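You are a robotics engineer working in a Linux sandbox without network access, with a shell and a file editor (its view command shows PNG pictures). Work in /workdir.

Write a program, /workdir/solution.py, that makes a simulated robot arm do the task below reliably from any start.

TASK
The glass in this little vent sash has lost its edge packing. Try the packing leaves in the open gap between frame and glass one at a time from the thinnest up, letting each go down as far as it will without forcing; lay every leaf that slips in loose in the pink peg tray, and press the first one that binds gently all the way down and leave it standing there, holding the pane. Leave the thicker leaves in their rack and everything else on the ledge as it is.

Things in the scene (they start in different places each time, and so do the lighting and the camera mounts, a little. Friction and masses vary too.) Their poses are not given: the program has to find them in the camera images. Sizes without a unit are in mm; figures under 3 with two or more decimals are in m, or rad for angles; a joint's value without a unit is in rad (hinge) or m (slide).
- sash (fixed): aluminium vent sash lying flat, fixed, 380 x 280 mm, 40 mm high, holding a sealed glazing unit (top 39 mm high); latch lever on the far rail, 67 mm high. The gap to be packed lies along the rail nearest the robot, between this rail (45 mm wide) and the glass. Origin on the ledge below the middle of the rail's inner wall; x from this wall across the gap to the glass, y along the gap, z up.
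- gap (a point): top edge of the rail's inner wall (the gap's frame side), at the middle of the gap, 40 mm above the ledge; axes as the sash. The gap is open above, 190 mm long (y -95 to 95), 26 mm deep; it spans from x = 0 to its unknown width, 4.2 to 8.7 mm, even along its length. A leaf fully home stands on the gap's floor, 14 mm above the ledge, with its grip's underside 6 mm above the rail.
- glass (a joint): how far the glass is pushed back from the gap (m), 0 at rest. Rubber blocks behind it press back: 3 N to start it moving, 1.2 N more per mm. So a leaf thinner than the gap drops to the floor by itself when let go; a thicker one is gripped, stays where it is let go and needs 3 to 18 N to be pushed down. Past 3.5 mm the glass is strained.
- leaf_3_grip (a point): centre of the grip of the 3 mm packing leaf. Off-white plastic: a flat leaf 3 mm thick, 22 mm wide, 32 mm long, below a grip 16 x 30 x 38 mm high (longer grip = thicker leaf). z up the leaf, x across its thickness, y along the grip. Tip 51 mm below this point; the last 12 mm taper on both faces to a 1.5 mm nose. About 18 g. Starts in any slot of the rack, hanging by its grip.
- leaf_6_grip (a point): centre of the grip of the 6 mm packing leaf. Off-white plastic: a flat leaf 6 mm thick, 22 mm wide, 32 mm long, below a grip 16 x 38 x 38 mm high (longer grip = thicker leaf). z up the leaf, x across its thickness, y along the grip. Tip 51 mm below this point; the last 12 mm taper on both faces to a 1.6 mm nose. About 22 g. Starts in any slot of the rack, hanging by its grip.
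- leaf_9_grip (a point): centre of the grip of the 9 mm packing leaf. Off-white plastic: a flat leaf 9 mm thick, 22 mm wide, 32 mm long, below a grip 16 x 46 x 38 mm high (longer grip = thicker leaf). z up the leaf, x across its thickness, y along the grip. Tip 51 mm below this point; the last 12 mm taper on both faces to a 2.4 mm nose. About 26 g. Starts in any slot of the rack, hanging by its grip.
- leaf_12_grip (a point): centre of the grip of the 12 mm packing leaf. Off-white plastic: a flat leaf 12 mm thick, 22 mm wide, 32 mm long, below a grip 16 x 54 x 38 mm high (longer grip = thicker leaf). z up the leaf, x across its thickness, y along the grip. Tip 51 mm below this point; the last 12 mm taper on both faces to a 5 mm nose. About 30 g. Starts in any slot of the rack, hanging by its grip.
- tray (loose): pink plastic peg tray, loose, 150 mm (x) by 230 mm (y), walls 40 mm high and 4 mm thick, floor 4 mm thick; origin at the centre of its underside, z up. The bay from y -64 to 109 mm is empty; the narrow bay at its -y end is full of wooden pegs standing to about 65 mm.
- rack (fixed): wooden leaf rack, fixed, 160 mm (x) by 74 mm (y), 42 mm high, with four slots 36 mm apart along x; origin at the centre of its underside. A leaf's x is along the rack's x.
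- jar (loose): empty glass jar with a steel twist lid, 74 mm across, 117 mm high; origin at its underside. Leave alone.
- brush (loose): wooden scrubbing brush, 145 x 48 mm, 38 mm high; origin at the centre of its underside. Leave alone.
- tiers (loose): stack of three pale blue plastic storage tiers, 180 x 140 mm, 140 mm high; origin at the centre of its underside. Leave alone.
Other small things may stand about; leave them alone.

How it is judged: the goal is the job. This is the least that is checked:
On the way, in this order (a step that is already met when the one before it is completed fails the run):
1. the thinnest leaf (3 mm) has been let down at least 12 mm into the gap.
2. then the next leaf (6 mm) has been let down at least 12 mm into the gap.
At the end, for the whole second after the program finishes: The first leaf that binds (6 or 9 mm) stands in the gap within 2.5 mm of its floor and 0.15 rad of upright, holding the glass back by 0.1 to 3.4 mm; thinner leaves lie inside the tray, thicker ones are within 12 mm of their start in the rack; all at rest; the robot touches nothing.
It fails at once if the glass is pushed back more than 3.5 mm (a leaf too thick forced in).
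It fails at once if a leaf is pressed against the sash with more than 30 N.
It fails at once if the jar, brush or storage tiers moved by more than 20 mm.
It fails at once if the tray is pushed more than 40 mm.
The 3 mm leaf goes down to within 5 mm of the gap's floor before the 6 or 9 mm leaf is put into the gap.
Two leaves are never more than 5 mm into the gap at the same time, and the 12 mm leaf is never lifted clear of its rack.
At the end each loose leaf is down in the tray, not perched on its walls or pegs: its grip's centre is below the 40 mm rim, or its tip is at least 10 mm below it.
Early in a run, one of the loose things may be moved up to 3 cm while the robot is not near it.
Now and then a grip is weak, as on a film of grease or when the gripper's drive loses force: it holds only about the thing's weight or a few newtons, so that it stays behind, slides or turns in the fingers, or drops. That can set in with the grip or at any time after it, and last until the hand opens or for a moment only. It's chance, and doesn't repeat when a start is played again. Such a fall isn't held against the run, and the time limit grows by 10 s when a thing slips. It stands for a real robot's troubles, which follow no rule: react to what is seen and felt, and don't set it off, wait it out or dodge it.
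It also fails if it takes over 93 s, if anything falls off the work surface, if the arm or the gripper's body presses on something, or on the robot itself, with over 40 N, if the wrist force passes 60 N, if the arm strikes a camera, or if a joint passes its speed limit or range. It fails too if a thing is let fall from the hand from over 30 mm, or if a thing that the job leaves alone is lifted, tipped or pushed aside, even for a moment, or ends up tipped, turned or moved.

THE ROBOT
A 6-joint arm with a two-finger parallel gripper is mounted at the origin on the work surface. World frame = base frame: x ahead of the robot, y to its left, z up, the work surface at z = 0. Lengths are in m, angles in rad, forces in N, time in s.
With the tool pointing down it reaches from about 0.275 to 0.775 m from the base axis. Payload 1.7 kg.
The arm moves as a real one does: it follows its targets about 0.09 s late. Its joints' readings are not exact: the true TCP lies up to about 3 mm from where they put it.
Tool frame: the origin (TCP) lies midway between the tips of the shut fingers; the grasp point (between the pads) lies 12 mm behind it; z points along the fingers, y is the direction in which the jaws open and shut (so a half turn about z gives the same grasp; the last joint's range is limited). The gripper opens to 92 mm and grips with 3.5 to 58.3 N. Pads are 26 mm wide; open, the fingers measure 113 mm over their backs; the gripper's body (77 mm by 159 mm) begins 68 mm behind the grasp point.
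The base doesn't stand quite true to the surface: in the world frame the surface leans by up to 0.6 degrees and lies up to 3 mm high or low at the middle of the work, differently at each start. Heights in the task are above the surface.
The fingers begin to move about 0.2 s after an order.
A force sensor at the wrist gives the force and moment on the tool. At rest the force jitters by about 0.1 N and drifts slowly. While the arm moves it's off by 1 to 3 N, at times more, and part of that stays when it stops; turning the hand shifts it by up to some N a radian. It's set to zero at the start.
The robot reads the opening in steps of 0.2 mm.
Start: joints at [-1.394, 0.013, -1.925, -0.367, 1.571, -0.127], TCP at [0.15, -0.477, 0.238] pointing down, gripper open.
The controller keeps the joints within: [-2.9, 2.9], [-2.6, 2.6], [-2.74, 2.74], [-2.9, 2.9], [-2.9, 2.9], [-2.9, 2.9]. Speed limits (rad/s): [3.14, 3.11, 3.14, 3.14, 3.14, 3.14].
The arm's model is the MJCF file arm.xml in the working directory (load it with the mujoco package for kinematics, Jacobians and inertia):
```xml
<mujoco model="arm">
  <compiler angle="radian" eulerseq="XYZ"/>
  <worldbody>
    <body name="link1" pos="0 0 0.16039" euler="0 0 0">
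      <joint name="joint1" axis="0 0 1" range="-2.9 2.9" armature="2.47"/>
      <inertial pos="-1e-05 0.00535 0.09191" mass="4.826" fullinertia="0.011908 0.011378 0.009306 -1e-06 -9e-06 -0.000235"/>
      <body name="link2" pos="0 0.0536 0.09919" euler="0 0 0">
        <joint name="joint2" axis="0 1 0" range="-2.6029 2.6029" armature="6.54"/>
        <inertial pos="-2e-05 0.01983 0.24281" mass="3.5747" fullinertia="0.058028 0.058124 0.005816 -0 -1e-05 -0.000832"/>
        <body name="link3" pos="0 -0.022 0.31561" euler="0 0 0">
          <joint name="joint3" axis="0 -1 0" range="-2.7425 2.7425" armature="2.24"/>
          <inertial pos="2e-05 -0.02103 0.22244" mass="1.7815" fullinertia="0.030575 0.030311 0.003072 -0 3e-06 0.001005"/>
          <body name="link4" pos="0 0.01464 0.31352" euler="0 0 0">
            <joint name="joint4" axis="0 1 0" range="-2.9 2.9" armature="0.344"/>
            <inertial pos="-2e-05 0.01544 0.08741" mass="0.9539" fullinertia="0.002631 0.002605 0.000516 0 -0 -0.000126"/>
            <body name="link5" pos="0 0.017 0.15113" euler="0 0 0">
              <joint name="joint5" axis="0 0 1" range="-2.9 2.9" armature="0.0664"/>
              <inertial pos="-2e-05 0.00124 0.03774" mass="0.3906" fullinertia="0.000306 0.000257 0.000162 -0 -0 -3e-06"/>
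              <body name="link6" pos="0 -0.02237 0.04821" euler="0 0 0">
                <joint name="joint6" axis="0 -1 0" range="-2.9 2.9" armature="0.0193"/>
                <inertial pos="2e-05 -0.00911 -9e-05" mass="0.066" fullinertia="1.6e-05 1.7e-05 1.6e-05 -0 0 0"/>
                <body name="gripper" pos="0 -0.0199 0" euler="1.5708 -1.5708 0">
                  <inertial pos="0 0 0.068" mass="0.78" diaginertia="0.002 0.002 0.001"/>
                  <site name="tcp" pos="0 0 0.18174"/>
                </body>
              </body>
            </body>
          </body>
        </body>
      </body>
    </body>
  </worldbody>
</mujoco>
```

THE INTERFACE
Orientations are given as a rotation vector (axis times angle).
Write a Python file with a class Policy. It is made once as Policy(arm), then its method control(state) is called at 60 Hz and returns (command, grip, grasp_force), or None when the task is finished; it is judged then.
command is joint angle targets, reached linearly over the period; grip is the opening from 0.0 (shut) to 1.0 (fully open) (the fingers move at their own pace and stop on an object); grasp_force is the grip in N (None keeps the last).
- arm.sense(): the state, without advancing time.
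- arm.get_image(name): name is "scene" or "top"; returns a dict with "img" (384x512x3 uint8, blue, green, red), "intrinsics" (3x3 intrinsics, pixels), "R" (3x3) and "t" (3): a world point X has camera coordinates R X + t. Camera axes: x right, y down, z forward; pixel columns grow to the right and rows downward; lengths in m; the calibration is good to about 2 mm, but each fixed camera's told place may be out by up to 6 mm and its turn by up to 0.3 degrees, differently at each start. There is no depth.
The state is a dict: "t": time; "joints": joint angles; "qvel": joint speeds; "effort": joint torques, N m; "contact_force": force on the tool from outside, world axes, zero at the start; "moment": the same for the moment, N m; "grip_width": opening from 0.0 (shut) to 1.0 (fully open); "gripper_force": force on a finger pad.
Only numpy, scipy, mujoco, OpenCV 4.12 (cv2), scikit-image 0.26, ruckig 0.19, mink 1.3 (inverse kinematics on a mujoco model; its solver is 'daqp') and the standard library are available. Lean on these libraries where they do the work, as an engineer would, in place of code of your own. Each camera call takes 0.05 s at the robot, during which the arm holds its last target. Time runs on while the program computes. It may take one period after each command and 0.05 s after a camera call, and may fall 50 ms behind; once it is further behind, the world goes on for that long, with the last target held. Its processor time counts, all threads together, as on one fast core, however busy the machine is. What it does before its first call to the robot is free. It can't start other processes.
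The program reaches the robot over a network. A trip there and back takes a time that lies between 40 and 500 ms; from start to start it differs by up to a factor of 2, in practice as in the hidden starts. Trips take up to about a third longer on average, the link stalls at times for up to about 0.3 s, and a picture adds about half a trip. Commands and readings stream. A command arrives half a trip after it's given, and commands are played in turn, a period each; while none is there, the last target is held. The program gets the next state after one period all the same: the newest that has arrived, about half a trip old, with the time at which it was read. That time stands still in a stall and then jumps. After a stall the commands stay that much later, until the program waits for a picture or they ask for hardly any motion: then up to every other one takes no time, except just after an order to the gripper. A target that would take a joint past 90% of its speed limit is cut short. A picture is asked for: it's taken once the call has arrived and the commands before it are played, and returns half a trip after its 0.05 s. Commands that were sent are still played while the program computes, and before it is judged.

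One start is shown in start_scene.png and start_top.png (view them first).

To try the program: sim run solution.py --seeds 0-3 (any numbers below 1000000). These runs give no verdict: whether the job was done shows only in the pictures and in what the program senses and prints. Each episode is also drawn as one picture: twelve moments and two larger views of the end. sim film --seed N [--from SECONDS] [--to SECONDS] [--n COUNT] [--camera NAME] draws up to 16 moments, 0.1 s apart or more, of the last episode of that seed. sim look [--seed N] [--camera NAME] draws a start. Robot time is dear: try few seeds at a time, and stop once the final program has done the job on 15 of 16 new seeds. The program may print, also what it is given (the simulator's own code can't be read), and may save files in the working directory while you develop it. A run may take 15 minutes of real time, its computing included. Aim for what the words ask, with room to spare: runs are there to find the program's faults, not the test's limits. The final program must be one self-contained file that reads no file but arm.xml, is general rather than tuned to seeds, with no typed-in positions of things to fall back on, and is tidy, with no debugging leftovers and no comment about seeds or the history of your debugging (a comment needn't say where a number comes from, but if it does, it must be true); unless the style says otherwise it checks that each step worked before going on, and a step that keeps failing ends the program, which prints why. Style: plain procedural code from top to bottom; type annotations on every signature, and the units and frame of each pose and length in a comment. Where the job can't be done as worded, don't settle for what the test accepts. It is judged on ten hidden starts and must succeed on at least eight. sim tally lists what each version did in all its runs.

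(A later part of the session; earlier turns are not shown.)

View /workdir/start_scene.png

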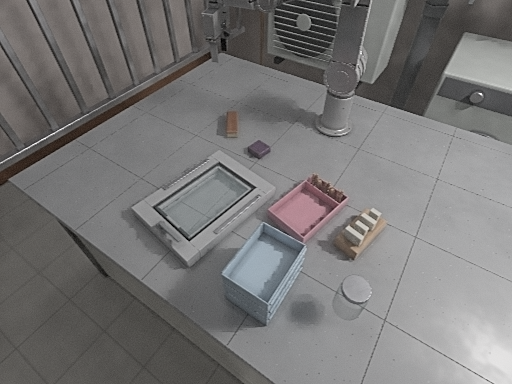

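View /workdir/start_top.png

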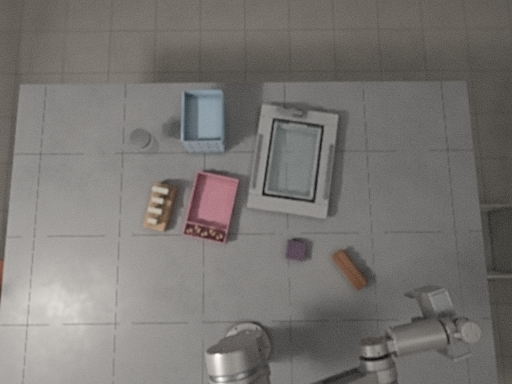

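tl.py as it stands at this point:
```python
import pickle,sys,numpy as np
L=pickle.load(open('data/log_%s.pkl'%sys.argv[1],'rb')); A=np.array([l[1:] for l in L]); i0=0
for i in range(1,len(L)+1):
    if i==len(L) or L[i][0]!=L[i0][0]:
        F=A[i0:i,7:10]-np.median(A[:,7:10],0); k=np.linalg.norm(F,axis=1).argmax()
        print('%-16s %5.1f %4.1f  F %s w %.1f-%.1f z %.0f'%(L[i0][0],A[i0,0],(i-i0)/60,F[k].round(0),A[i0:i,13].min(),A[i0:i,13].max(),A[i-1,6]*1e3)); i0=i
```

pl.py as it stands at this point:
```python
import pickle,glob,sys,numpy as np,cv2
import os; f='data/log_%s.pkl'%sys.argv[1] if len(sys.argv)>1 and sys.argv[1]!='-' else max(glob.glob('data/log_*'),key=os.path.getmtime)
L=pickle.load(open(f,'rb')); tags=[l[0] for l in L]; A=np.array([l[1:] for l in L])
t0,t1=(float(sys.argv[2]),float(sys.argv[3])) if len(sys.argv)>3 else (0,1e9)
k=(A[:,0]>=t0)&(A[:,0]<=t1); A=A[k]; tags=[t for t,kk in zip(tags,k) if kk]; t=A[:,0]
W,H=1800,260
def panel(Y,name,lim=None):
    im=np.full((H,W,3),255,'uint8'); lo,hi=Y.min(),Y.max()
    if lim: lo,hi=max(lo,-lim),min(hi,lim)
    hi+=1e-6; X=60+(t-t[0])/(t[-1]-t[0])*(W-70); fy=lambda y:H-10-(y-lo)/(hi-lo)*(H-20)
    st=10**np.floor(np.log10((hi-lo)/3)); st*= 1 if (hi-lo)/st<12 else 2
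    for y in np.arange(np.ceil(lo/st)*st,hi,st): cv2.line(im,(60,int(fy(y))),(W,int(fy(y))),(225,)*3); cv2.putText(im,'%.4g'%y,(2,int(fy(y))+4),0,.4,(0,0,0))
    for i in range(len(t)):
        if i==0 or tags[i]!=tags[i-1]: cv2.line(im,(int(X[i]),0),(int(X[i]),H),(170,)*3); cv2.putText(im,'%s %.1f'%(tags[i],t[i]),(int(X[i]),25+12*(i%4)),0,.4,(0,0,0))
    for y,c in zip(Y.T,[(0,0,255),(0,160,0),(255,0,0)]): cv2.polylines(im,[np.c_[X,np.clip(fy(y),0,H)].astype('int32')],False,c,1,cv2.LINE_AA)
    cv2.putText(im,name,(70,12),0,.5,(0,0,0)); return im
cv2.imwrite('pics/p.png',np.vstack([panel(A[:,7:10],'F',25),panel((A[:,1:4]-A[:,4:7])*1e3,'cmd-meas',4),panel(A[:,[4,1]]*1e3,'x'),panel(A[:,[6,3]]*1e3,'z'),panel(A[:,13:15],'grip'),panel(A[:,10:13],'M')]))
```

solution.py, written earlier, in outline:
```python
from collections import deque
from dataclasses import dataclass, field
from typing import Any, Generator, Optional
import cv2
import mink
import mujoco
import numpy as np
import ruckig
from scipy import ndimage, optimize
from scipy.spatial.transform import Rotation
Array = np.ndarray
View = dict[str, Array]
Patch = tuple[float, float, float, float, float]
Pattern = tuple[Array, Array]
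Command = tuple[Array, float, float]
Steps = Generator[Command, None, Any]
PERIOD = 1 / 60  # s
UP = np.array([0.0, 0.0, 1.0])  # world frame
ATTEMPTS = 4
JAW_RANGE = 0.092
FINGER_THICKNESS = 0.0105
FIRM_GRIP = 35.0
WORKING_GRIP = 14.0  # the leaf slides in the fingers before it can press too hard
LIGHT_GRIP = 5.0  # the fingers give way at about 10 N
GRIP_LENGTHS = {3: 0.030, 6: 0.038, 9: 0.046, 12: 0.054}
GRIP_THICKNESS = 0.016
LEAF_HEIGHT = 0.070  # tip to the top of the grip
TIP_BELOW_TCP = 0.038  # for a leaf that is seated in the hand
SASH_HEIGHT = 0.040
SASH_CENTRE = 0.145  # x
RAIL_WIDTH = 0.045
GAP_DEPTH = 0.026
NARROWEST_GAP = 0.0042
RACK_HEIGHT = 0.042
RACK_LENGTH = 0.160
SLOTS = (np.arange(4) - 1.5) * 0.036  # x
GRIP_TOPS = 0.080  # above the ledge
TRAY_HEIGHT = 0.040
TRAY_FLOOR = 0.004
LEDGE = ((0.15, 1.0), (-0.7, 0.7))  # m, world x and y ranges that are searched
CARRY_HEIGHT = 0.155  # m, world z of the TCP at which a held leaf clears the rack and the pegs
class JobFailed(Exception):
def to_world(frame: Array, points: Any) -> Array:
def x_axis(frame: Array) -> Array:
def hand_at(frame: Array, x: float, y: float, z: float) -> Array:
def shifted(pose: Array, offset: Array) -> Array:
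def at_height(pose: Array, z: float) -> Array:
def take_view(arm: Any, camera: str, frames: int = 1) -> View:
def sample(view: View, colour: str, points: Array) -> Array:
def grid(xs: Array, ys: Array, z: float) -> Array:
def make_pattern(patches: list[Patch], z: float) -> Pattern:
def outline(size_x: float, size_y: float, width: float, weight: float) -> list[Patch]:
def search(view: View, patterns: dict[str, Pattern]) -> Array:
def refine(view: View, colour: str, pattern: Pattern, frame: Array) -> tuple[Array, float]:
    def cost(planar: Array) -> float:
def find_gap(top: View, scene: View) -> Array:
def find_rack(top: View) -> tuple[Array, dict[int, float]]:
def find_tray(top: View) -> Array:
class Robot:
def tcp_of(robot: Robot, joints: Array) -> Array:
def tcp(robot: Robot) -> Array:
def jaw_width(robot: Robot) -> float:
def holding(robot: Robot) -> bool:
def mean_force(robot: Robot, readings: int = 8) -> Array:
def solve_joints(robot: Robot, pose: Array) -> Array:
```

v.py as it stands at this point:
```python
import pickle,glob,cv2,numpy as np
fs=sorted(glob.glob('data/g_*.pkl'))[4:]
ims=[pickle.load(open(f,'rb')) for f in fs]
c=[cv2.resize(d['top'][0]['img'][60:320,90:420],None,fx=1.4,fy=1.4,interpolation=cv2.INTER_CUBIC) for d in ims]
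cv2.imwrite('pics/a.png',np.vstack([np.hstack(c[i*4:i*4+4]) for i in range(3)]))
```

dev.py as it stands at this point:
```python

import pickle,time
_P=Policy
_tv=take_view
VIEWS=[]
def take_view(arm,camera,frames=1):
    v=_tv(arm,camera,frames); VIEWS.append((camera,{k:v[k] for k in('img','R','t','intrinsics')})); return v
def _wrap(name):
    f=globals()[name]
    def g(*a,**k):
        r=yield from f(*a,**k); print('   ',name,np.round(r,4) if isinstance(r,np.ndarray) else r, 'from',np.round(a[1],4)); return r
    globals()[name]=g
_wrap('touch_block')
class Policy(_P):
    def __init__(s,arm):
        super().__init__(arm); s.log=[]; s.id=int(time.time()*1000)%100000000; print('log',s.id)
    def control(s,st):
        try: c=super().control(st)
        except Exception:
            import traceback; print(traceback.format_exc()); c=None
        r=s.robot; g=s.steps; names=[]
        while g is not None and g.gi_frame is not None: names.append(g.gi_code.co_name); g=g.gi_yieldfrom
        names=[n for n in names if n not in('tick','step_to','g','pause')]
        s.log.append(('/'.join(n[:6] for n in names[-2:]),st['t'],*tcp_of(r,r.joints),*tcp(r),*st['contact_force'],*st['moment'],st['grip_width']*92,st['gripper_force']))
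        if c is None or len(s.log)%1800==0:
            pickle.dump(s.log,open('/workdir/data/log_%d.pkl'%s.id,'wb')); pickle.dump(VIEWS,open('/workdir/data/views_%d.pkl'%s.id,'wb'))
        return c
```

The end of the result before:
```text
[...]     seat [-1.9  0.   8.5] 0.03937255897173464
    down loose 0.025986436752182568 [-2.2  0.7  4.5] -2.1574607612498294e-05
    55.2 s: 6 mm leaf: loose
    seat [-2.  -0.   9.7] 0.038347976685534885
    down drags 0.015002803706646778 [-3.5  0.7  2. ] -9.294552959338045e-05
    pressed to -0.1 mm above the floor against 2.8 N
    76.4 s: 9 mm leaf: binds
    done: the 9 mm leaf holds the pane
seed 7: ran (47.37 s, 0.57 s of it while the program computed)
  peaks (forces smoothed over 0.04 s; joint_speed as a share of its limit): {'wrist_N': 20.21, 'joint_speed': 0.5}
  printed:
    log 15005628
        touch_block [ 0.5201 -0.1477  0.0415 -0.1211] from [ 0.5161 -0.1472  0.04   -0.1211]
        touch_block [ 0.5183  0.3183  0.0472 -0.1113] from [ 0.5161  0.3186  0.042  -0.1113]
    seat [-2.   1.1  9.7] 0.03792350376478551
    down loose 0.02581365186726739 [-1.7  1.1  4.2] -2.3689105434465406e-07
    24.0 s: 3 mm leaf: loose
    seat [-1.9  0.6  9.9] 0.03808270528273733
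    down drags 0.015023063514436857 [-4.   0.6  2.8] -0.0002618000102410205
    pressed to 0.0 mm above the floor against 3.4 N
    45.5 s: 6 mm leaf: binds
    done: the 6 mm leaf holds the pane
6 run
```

```bash
cd /workdir; python3 tl.py 15000369; python3 pl.py 15000369 36 57; sim tally | tail -2
```

View /workdir/pics/p.png

```text
touch_/swing       0.0  1.4  F [-4. -2.  1.] w 27.9-92.1 z 123
touch_/move        2.2  0.7  F [ 1. -1.  2.] w 27.9-27.9 z 71
do_job/touch_      2.9  1.4  F [-10.   2.  10.] w 15.5-27.9 z 26
touch_/move        4.3  0.9  F [-9.  2. 10.] w 0.4-15.5 z 52
feel/settle        5.3  0.2  F [ 1. -1. -1.] w 0.4-0.4 z 51
touch_/feel        5.4  1.2  F [-4.  1.  6.] w 0.4-0.4 z 44
touch_/move        6.7  0.6  F [-13.   6.  17.] w 0.4-0.4 z 103
touch_/swing       7.2  1.3  F [ 1.  2. -4.] w 0.4-27.9 z 110
touch_/move        8.5  0.7  F [1. 2. 2.] w 27.9-27.9 z 32
do_job/touch_      9.2  1.4  F [-10.  -5.  10.] w 18.1-27.9 z 28
touch_/move       10.6  0.8  F [-10.  -4.   9.] w 0.4-18.1 z 54
feel/settle       11.4  0.3  F [-2. -0.  1.] w 0.4-0.4 z 53
touch_/feel       11.7  1.2  F [-5. -2.  6.] w 0.4-0.4 z 47
touch_/move       12.9  0.6  F [-26. -14.  33.] w 0.4-0.4 z 83
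take_f/swing      13.5  0.5  F [-1.  2. -1.] w 0.4-20.1 z 110
take_f/settle     14.0  0.2  F [-1.  2. -1.] w 21.6-24.9 z 106
take_f/move       14.2  0.7  F [-1.  1.  2.] w 25.1-25.1 z 78
take_f/set_ja     14.9  0.6  F [-1. -0.  2.] w 15.9-25.1 z 54
take_f/move       15.5  0.9  F [-2.  1.  0.] w 15.9-15.9 z 123
take_f/settle     16.4  0.3  F [ 1. -1.  1.] w 15.9-15.9 z 158
try_le/swing      16.8  1.2  F [-2.  6. -1.] w 15.9-15.9 z 154
seat_l/move       18.0  0.8  F [ 1. -3. -1.] w 15.9-15.9 z 111
seat_l/settle     18.8  0.3  F [ 1. -0.  1.] w 15.9-15.9 z 91
seat_l/move       19.1  0.5  F [ 1. -1.  1.] w 15.9-15.9 z 84
try_le/seat_l     19.5  0.2  F [ 1. -1.  1.] w 15.9-15.9 z 80
seat_l/set_ja     19.8  0.9  F [ 1. -0.  0.] w 15.9-19.0 z 80
seat_l/move       20.7  0.3  F [ 1. -1.  0.] w 15.9-15.9 z 80
let_do/move       21.0  0.3  F [ 1. -1. -0.] w 15.9-15.9 z 88
let_do/settle     21.3  0.4  F [1. 0. 0.] w 15.9-15.9 z 89
try_le/let_do     21.7  3.0  F [-2.  1.  5.] w 15.9-15.9 z 54
lift_f/move       24.8  0.8  F [-3.  1.  7.] w 15.9-16.1 z 86
lift_f/settle     25.6  0.2  F [ 1. -1. -0.] w 15.9-16.1 z 93
do_job/move       25.7  0.6  F [ 2. -1. -2.] w 15.9-15.9 z 135
lay_in/swing      26.3  1.1  F [-2. -4. -1.] w 15.9-15.9 z 152
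lay_in/move       27.8  1.4  F [-1.  1.  2.] w 15.9-15.9 z 47
lay_in/set_ja     29.2  0.4  F [-2. -1.  8.] w 15.9-25.5 z 44
lay_in/move       29.6  0.3  F [-1.  1. -0.] w 25.7-26.0 z 43
do_job/lay_in     29.9  1.3  F [-1.  1. -1.] w 26.0-85.3 z 20
lay_in/move       31.2  0.7  F [-2. -1. -2.] w 85.7-87.9 z 106
take_f/swing      31.9  0.9  F [ 3.  2. -1.] w 25.1-87.9 z 110
take_f/settle     32.8  0.2  F [-1.  3.  0.] w 25.1-25.1 z 105
take_f/move       33.1  0.7  F [-2.  1.  0.] w 25.1-25.1 z 60
take_f/set_ja     33.8  0.4  F [ 1.  2. -0.] w 15.9-25.1 z 54
take_f/move       34.2  0.9  F [-1.  0. -3.] w 15.9-15.9 z 151
take_f/settle     35.1  0.1  F [-0.  1.  1.] w 15.9-15.9 z 157
try_le/swing      35.2  1.2  F [ 2.  0. -4.] w 15.9-15.9 z 153
seat_l/move       36.5  0.8  F [-1. -1.  2.] w 15.9-15.9 z 99
seat_l/settle     37.2  0.2  F [ 1. -1. -1.] w 15.9-15.9 z 91
seat_l/move       37.4  0.5  F [ 1. -1. -0.] w 15.9-15.9 z 84
try_le/seat_l     37.9  0.2  F [-1. -0.  9.] w 15.9-16.1 z 82
seat_l/move       38.1  0.3  F [-1. -0.  9.] w 15.9-16.1 z 82
let_do/move       38.4  0.3  F [ 1. -1. -0.] w 15.9-15.9 z 92
let_do/settle     38.8  0.4  F [ 1.  0. -1.] w 15.9-15.9 z 91
try_le/let_do     39.1 10.0  F [-4.  1. 17.] w 15.9-16.1 z 59
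lift_f/move       49.1  0.8  F [-4.  1. 17.] w 15.9-16.6 z 87
lift_f/settle     49.9  0.2  F [ 1.  0. -1.] w 15.9-15.9 z 93
seat_l/move       50.1  0.3  F [ 2. -0. -1.] w 15.9-15.9 z 91
seat_l/settle     50.4  0.2  F [ 1. -0. -1.] w 15.9-15.9 z 91
seat_l/move       50.6  0.5  F [ 1. -0. -0.] w 15.9-15.9 z 85
try_le/seat_l     51.0  0.2  F [-0. -0.  9.] w 15.9-16.1 z 83
seat_l/move       51.3  0.3  F [-2. -0.  8.] w 15.9-16.1 z 84
let_do/move       51.6  0.3  F [ 1. -1.  0.] w 15.9-15.9 z 93
let_do/settle     51.9  0.4  F [ 1. -0.  0.] w 15.9-15.9 z 92
try_le/let_do     52.3  2.9  F [-2.  1.  5.] w 15.9-15.9 z 57
lift_f/move       55.2  0.7  F [-2.  1.  6.] w 15.9-16.4 z 88
lift_f/settle     55.9  0.2  F [1. 1. 0.] w 15.9-15.9 z 93
do_job/move       56.1  0.6  F [1. 0. 1.] w 15.9-15.9 z 142
lay_in/swing      56.7  1.0  F [ 6. -1.  0.] w 15.9-15.9 z 152
lay_in/move       58.0  1.4  F [-1.  0. 10.] w 15.9-15.9 z 48
lay_in/set_ja     59.3  0.4  F [-2.  0.  9.] w 15.9-25.5 z 45
lay_in/move       59.8  0.3  F [-1.  1. -0.] w 25.7-26.0 z 43
do_job/lay_in     60.1  1.3  F [0. 2. 0.] w 26.0-87.0 z 20
lay_in/move       61.4  0.7  F [-1.  1.  2.] w 87.5-87.9 z 127
take_f/swing      62.1  1.0  F [ 4. -1. -1.] w 25.1-87.9 z 106
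take_f/settle     63.1  0.2  F [-0.  2. -0.] w 25.1-25.1 z 105
take_f/move       63.3  0.7  F [ 0.  2. -0.] w 25.1-25.1 z 60
take_f/set_ja     64.0  0.4  F [ 0. -0. -2.] w 15.9-25.1 z 54
take_f/move       64.4  0.9  F [ 0.  1. -3.] w 15.9-15.9 z 151
take_f/settle     65.3  0.1  F [ 0. -0.  2.] w 15.9-15.9 z 157
try_le/swing      65.5  1.2  F [ 2. -2. -3.] w 15.9-15.9 z 153
seat_l/move       66.7  0.8  F [ 1. -2.  1.] w 15.9-15.9 z 99
seat_l/settle     67.4  0.2  F [ 1.  0. -2.] w 15.9-15.9 z 91
seat_l/move       67.6  0.5  F [ 1.  0. -0.] w 15.9-15.9 z 84
try_le/seat_l     68.1  0.2  F [-1. -0.  9.] w 15.9-16.1 z 82
seat_l/move       68.4  0.3  F [-2.  0.  9.] w 16.1-16.1 z 82
let_do/move       68.5  0.3  F [-2.  0.  8.] w 15.9-16.1 z 89
let_do/settle     69.0  0.5  F [ 2. -1. -0.] w 15.9-15.9 z 91
try_le/let_do     69.5  1.9  F [-2.  1.  4.] w 15.9-15.9 z 67
press_/set_ja     71.3  0.6  F [-4. -0.  2.] w 15.9-29.4 z 64
press_/move       71.9  0.6  F [ 0.  1. -2.] w 29.7-30.1 z 92
press_/set_ja     72.4  0.6  F [1. 0. 2.] w 0.4-30.1 z 114
try_le/press_     73.0  2.9  F [-1.  1.  7.] w 0.4-0.4 z 87
press_/move       75.9  0.4  F [-1.  1. 10.] w 0.4-0.4 z 102
do_job/move       76.4  0.5  F [ 2. -1. -1.] w 0.4-0.4 z 150
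                  76.9  0.0  F [ 0. -1.  1.] w 0.4-0.4 z 152
version 7, exp.py: 6 runs, on seeds 2-7; peak wrist force 41 N, highest fall 4 mm, largest shift of a thing to be left alone 0 mm
The program as it stands hasn't run.
```

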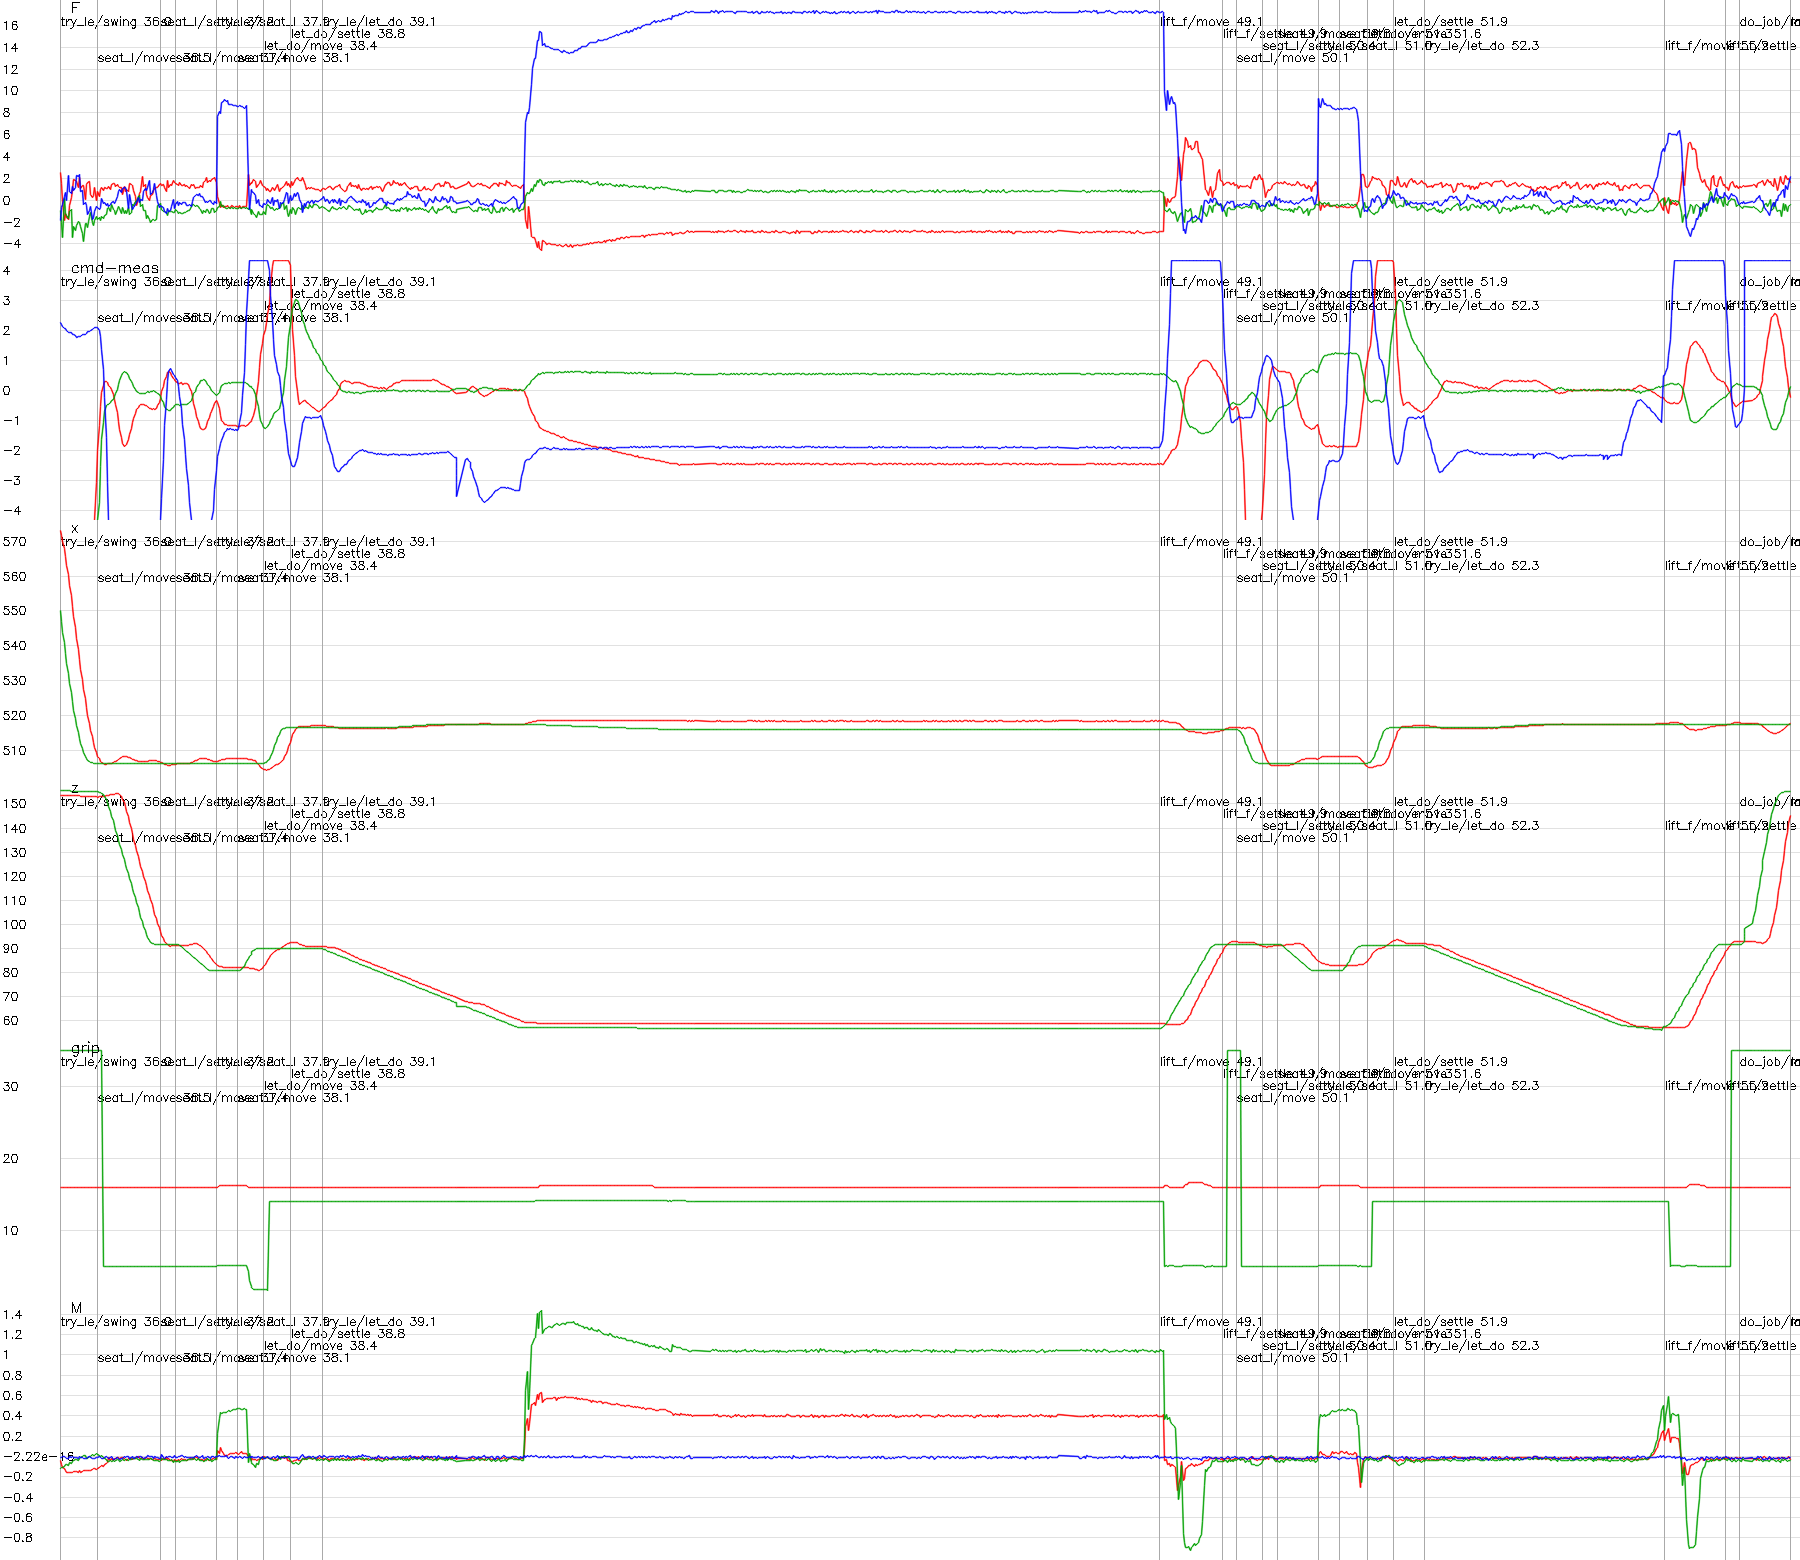

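```bash
cd /workdir; cat > e4.py <<'E'

def do_job(robot):
    top, scene = take_view(robot.arm, "top", 3), take_view(robot.arm, "scene")
    gap = find_gap(top, scene)
    rack, slots = find_rack(top)
    gap = yield from touch_block(robot, gap, -RAIL_WIDTH, -RAIL_WIDTH / 2, "the sash")
    rack = yield from touch_block(robot, rack, -RACK_LENGTH / 2, -RACK_LENGTH / 2 - 0.001, "the rack")
    yield from take_from_rack(robot, rack, slots[3])
    yield from swing(robot, at_height(hand_at(gap, -0.008, 0, 0), CARRY_HEIGHT))
    o = yield from seat_leaf(robot, gap)
    ex=x_axis(gap)
    yield from move(robot, shifted(o,.0017*ex+.008*UP)); yield from settle(robot)
    yield from move(robot, shifted(o,.0017*ex-.014*UP),.02); yield from settle(robot)
    z=mean_force(robot); x=.0017; d=.014
    for sg in(-1,1):
        for k in range(400):
            x+=sg*.002/60; d+=.002/60
            yield from step_to(robot,shifted(o,x*ex-d*UP))
            f=-sg*(mean_force(robot,2)-z)@ex
            if f>1.2: print(sg,'%.2f'%((tcp(robot)-o[:3])@ex*1e3+sg*1.5)); break
E
cat solution.py e4.py dev.py > exp.py; sim run exp.py --seeds 2-5 | grep -v drawn
```

```text
seed 2: ran (27.48 s, 0.4 s of it while the program computed)
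  peaks (forces smoothed over 0.04 s; joint_speed as a share of its limit): {'wrist_N': 20.83, 'joint_speed': 0.51}
  printed:
    log 15122606
        touch_block [ 0.496  -0.1898  0.0394 -0.1814] from [ 0.498  -0.1902  0.04   -0.1814]
        touch_block [ 0.488   0.3322  0.0451 -0.1737] from [ 0.4944  0.331   0.042  -0.1737]
    seat [-1.9  1.2 10.2] 0.03828686284442101
    -1 -1.00
    1 6.04
seed 3: ran (27.15 s, 0.32 s of it while the program computed)
  peaks (forces smoothed over 0.04 s; joint_speed as a share of its limit): {'wrist_N': 22.6, 'joint_speed': 0.5}
  printed:
    log 15122607
        touch_block [ 0.4823 -0.2004  0.0377  0.0346] from [ 0.4817 -0.2005  0.04    0.0346]
        touch_block [0.5147 0.2987 0.0409 0.0036] from [0.5153 0.2987 0.042  0.0036]
    seat [-2.   1.1  7. ] 0.03723481909147258
    -1 -1.02
    1 3.76
seed 4: ran (26.54 s, 0.43 s of it while the program computed)
  peaks (forces smoothed over 0.04 s; joint_speed as a share of its limit): {'wrist_N': 19.05, 'joint_speed': 0.5}
  printed:
    log 15122601
        touch_block [ 0.5423 -0.1804  0.0446 -0.1838] from [ 0.5376 -0.1795  0.04   -0.1838]
        touch_block [ 0.5232  0.3227  0.0462 -0.0265] from [ 0.5215  0.3227  0.042  -0.0265]
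    seat [-2.2  0.6  9. ] 0.03846728688972054
    -1 -0.68
    1 6.28
seed 5: ran (26.32 s, 0.53 s of it while the program computed)
  peaks (forces smoothed over 0.04 s; joint_speed as a share of its limit): {'wrist_N': 18.9, 'joint_speed': 0.5}
  printed:
    log 15122589
        touch_block [ 0.5329 -0.1552  0.0393 -0.0936] from [ 0.5313 -0.155   0.04   -0.0936]
        touch_block [ 0.4737  0.3454  0.0457 -0.1306] from [ 0.4743  0.3453  0.042  -0.1306]
    seat [-2.3  1.   9.2] 0.03812064955918057
    -1 -0.93
    1 3.64
4 run
```

```bash
cd /workdir; sed -i 's/^FINGER_THICKNESS = .*/FINGER_THICKNESS = 0.0097  # near the tip, measured by touch/' solution.py; cat > e5.py <<'E'

def do_job(robot):
    rng=np.random.default_rng()
    q0=robot.joints.copy()
    top, scene = take_view(robot.arm, "top", 3), take_view(robot.arm, "scene")
    gap = find_gap(top, scene)
    rack, slots = find_rack(top)
    rack = yield from touch_block(robot, rack, -RACK_LENGTH / 2, -RACK_LENGTH / 2 - 0.001, "the rack")
    for leaf in (3,6,9):
        yield from take_from_rack(robot, rack, slots[leaf])
        n=rng.integers(-10,85); print(leaf,n)
        if n<=0: robot.opening=.018; yield from pause(robot,.4)
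        for k,c in enumerate(swing(robot, at_height(hand_at(gap, -0.008, 0, 0), CARRY_HEIGHT))):
            if k==n: robot.opening=.018
            yield c
        robot.opening=.018; yield from pause(robot,.5)
        for robot.joints in smooth_path(robot.joints,q0,1.6,3.): yield from tick(robot)
        yield from pause(robot,.2)
        take_view(robot.arm,"top",1); take_view(robot.arm,"scene")
        yield from swing(robot,hand_at(rack,0,0,.12))
E
cat solution.py e5.py dev.py > exp.py; sim run exp.py --seeds 10-13 | grep -v drawn | tee out.txt; cat > v3.py <<'E'
import pickle,cv2,numpy as np,re
ids=re.findall(r'log (\d+)',open('out.txt').read()); rows=[]
for i in ids:
    V=pickle.load(open('data/views_%s.pkl'%i,'rb')); t=[v['img'] for c,v in V if c=='top'][-1]; s=[v['img'] for c,v in V if c=='scene'][-1]
    rows.append(np.hstack([cv2.resize(a,None,fx=3,fy=3,interpolation=cv2.INTER_CUBIC) for a in(t[130:290,110:400],s[120:280,130:420])]))
cv2.imwrite('pics/a.png',np.vstack(rows))
E
python3 v3.py
```

View /workdir/pics/a.png

```text
seed 10: ran (36.51 s, 0.54 s of it while the program computed)
  peaks (forces smoothed over 0.04 s; joint_speed as a share of its limit): {'wrist_N': 27.23, 'joint_speed': 0.51}
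  printed:
    log 15235397
        touch_block [ 0.4958  0.3442  0.0469 -0.0827] from [ 0.498   0.344   0.042  -0.0827]
    3 -4
    6 39
    9 76
seed 11: ran (37.98 s, 0.46 s of it while the program computed)
  peaks (forces smoothed over 0.04 s; joint_speed as a share of its limit): {'wrist_N': 19.47, 'joint_speed': 0.5}
  printed:
    log 15235397
        touch_block [0.5269 0.3266 0.0392 0.0146] from [0.5194 0.3264 0.042  0.0146]
    3 62
    6 54
    9 53
seed 12: ran (37.23 s, 0.39 s of it while the program computed)
  peaks (forces smoothed over 0.04 s; joint_speed as a share of its limit): {'wrist_N': 20.01, 'joint_speed': 0.5}
  printed:
    log 15235399
        touch_block [0.5235 0.341  0.0424 0.029 ] from [0.5247 0.341  0.042  0.029 ]
    3 34
    6 -3
    9 -6
seed 13: ran (36.14 s, 0.49 s of it while the program computed)
  peaks (forces smoothed over 0.04 s; joint_speed as a share of its limit): {'wrist_N': 28.47, 'joint_speed': 0.5}
  printed:
    log 15235428
        touch_block [0.5245 0.3477 0.0449 0.1699] from [0.5299 0.3486 0.042  0.1699]
    3 72
    6 2
    9 62
4 run
```

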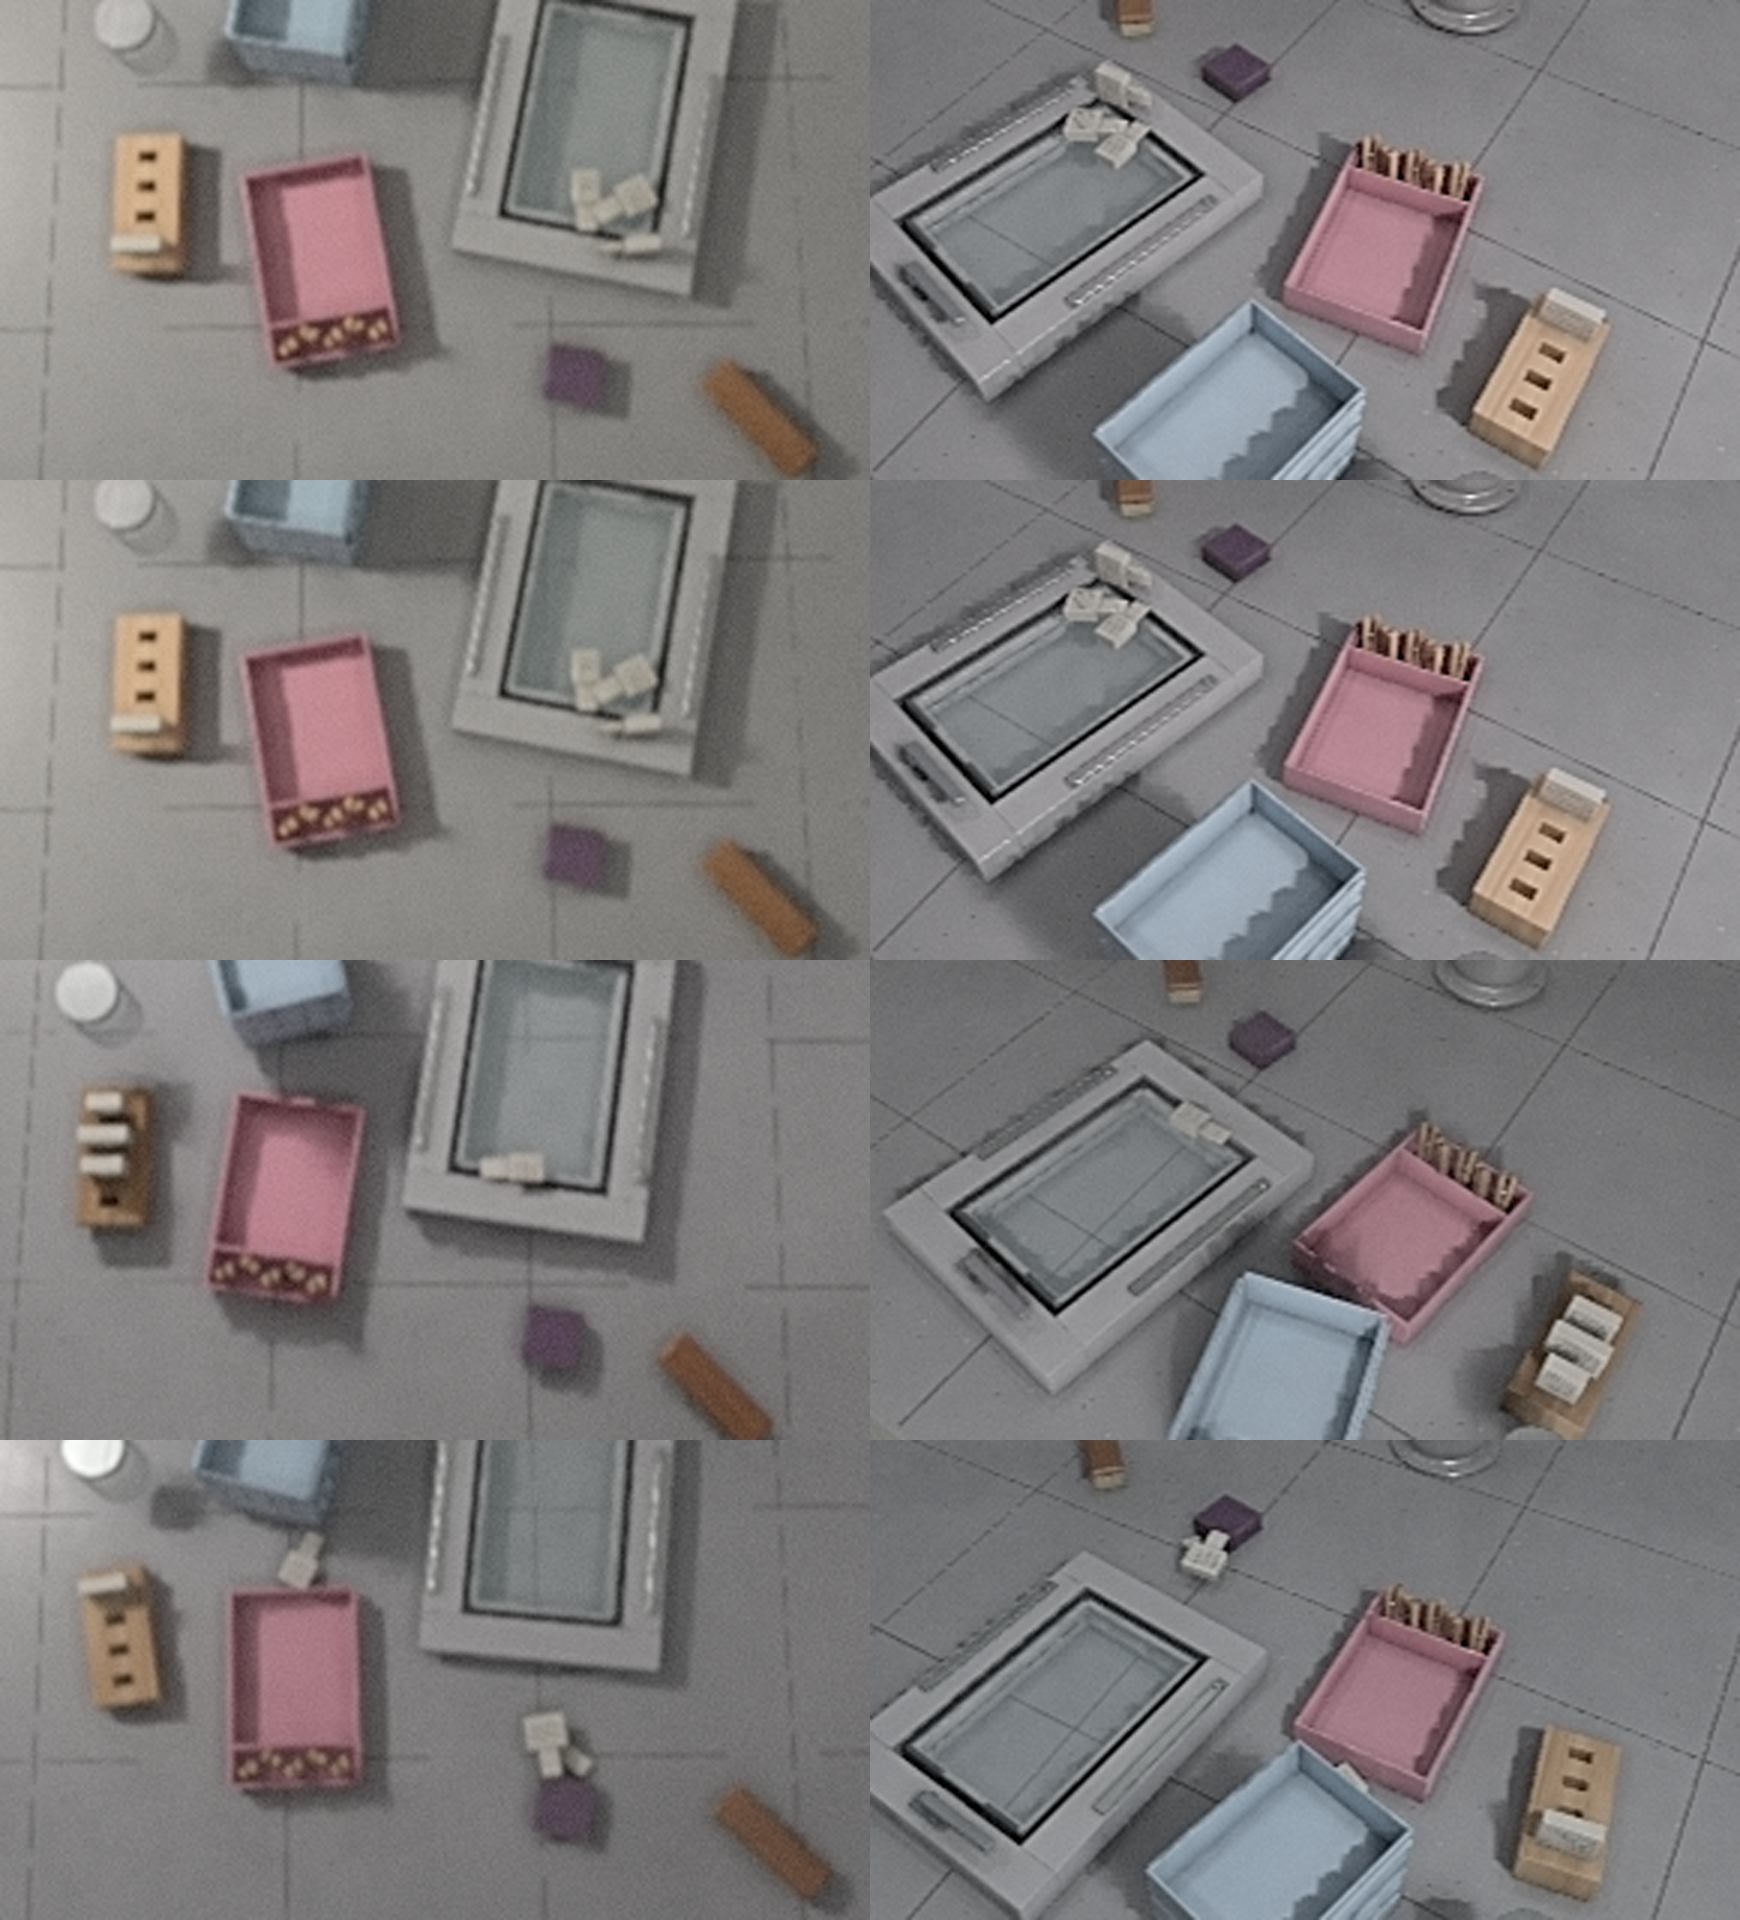

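```bash
cd /workdir; sed -i 's/s.id=int(time.time()\*1000)%100000000/s.id=int(np.random.default_rng().integers(1e7,1e8))/' dev.py; cat > v4.py <<'E'
import pickle,cv2,numpy as np,re,glob
from solution import *
class A:
    def __init__(s,v): s.v=v
    def get_image(s,c): return s.v
rows=[]
for i in ['15235397','15235399','15235428','14965686','14965778','15000369']:
    V=pickle.load(open('data/views_%s.pkl'%i,'rb')); t=[v for c,v in V if c=='top'][-1]
    c=take_view(A(t),'top')['colour']; b,g,r=cv2.split(cv2.GaussianBlur(c,(0,0),.8)); gr=(b+g+r)/3
    tint=(g-b)/gr; red=(r-g)/gr
    cream=np.clip((tint-np.abs(red-.01)-.01)/.03,0,1)*np.clip((g-.95)/.2,0,1)
    rows.append(cv2.resize(np.hstack([x[90:290,110:400] for x in(g*150,128+tint*1000,128+red*1000,cream*255)]).clip(0,255).astype('uint8'),None,fx=1.6,fy=1.6))
cv2.imwrite('pics/a.png',np.vstack(rows))
E
python3 v4.py
```

View /workdir/pics/a.png

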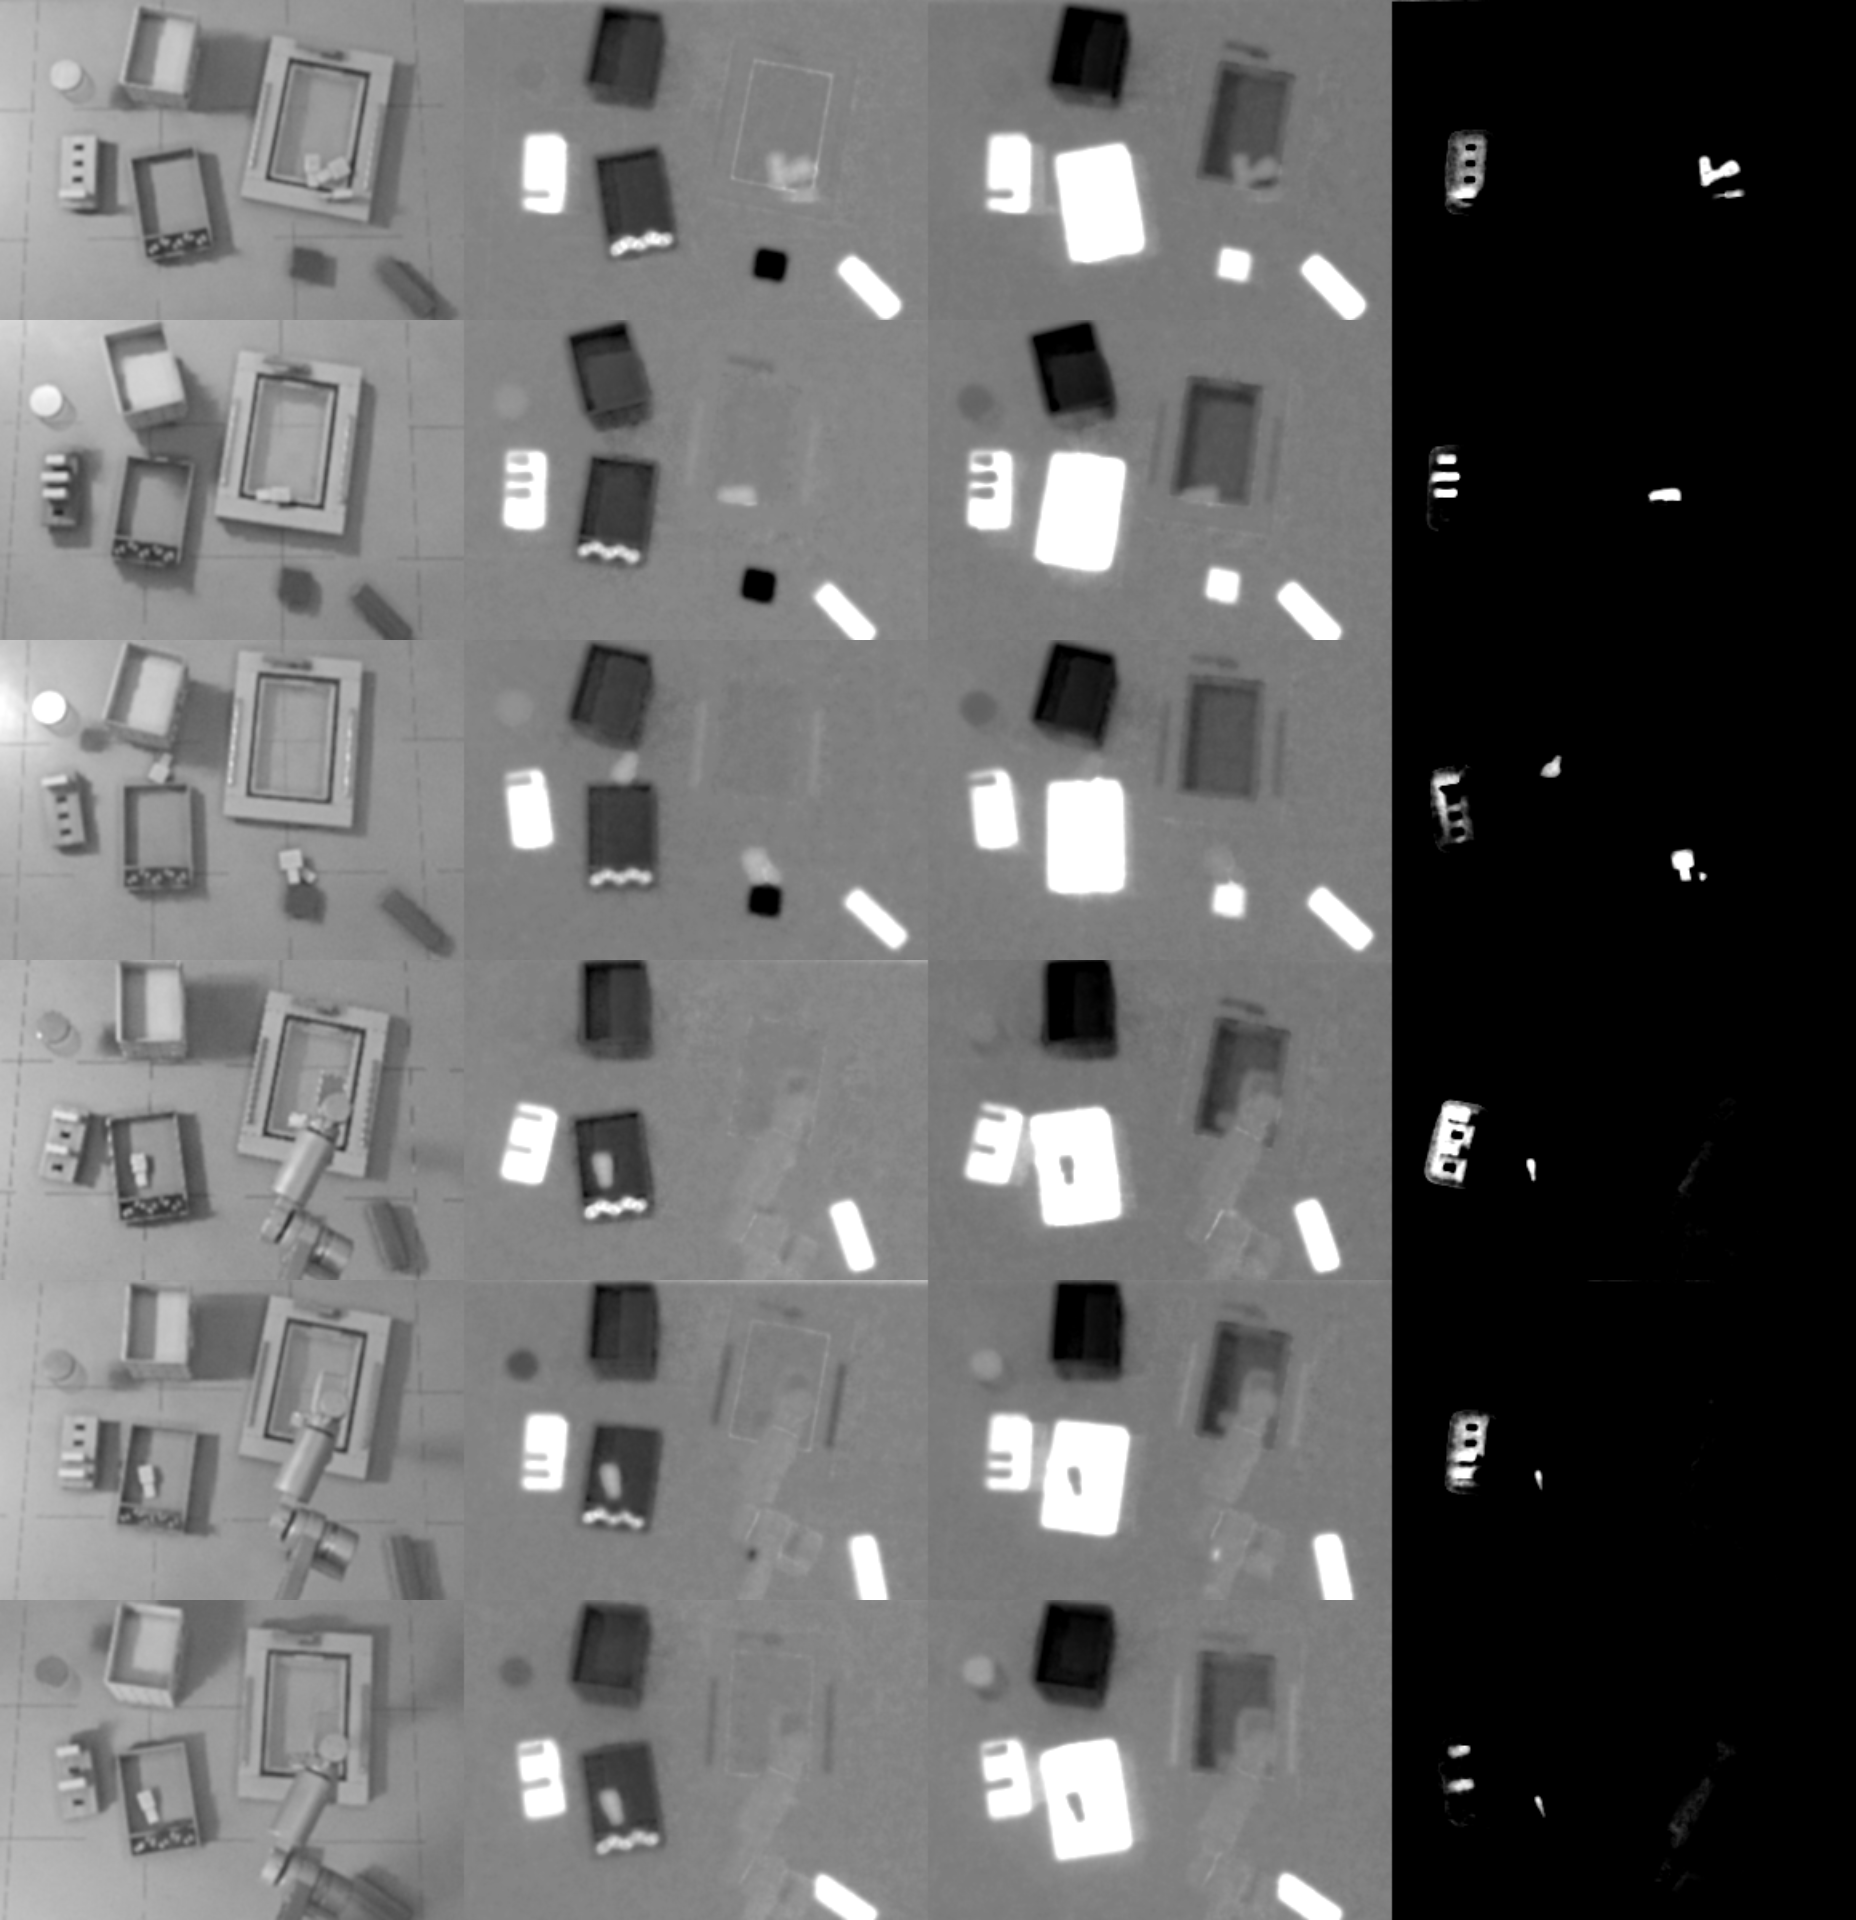

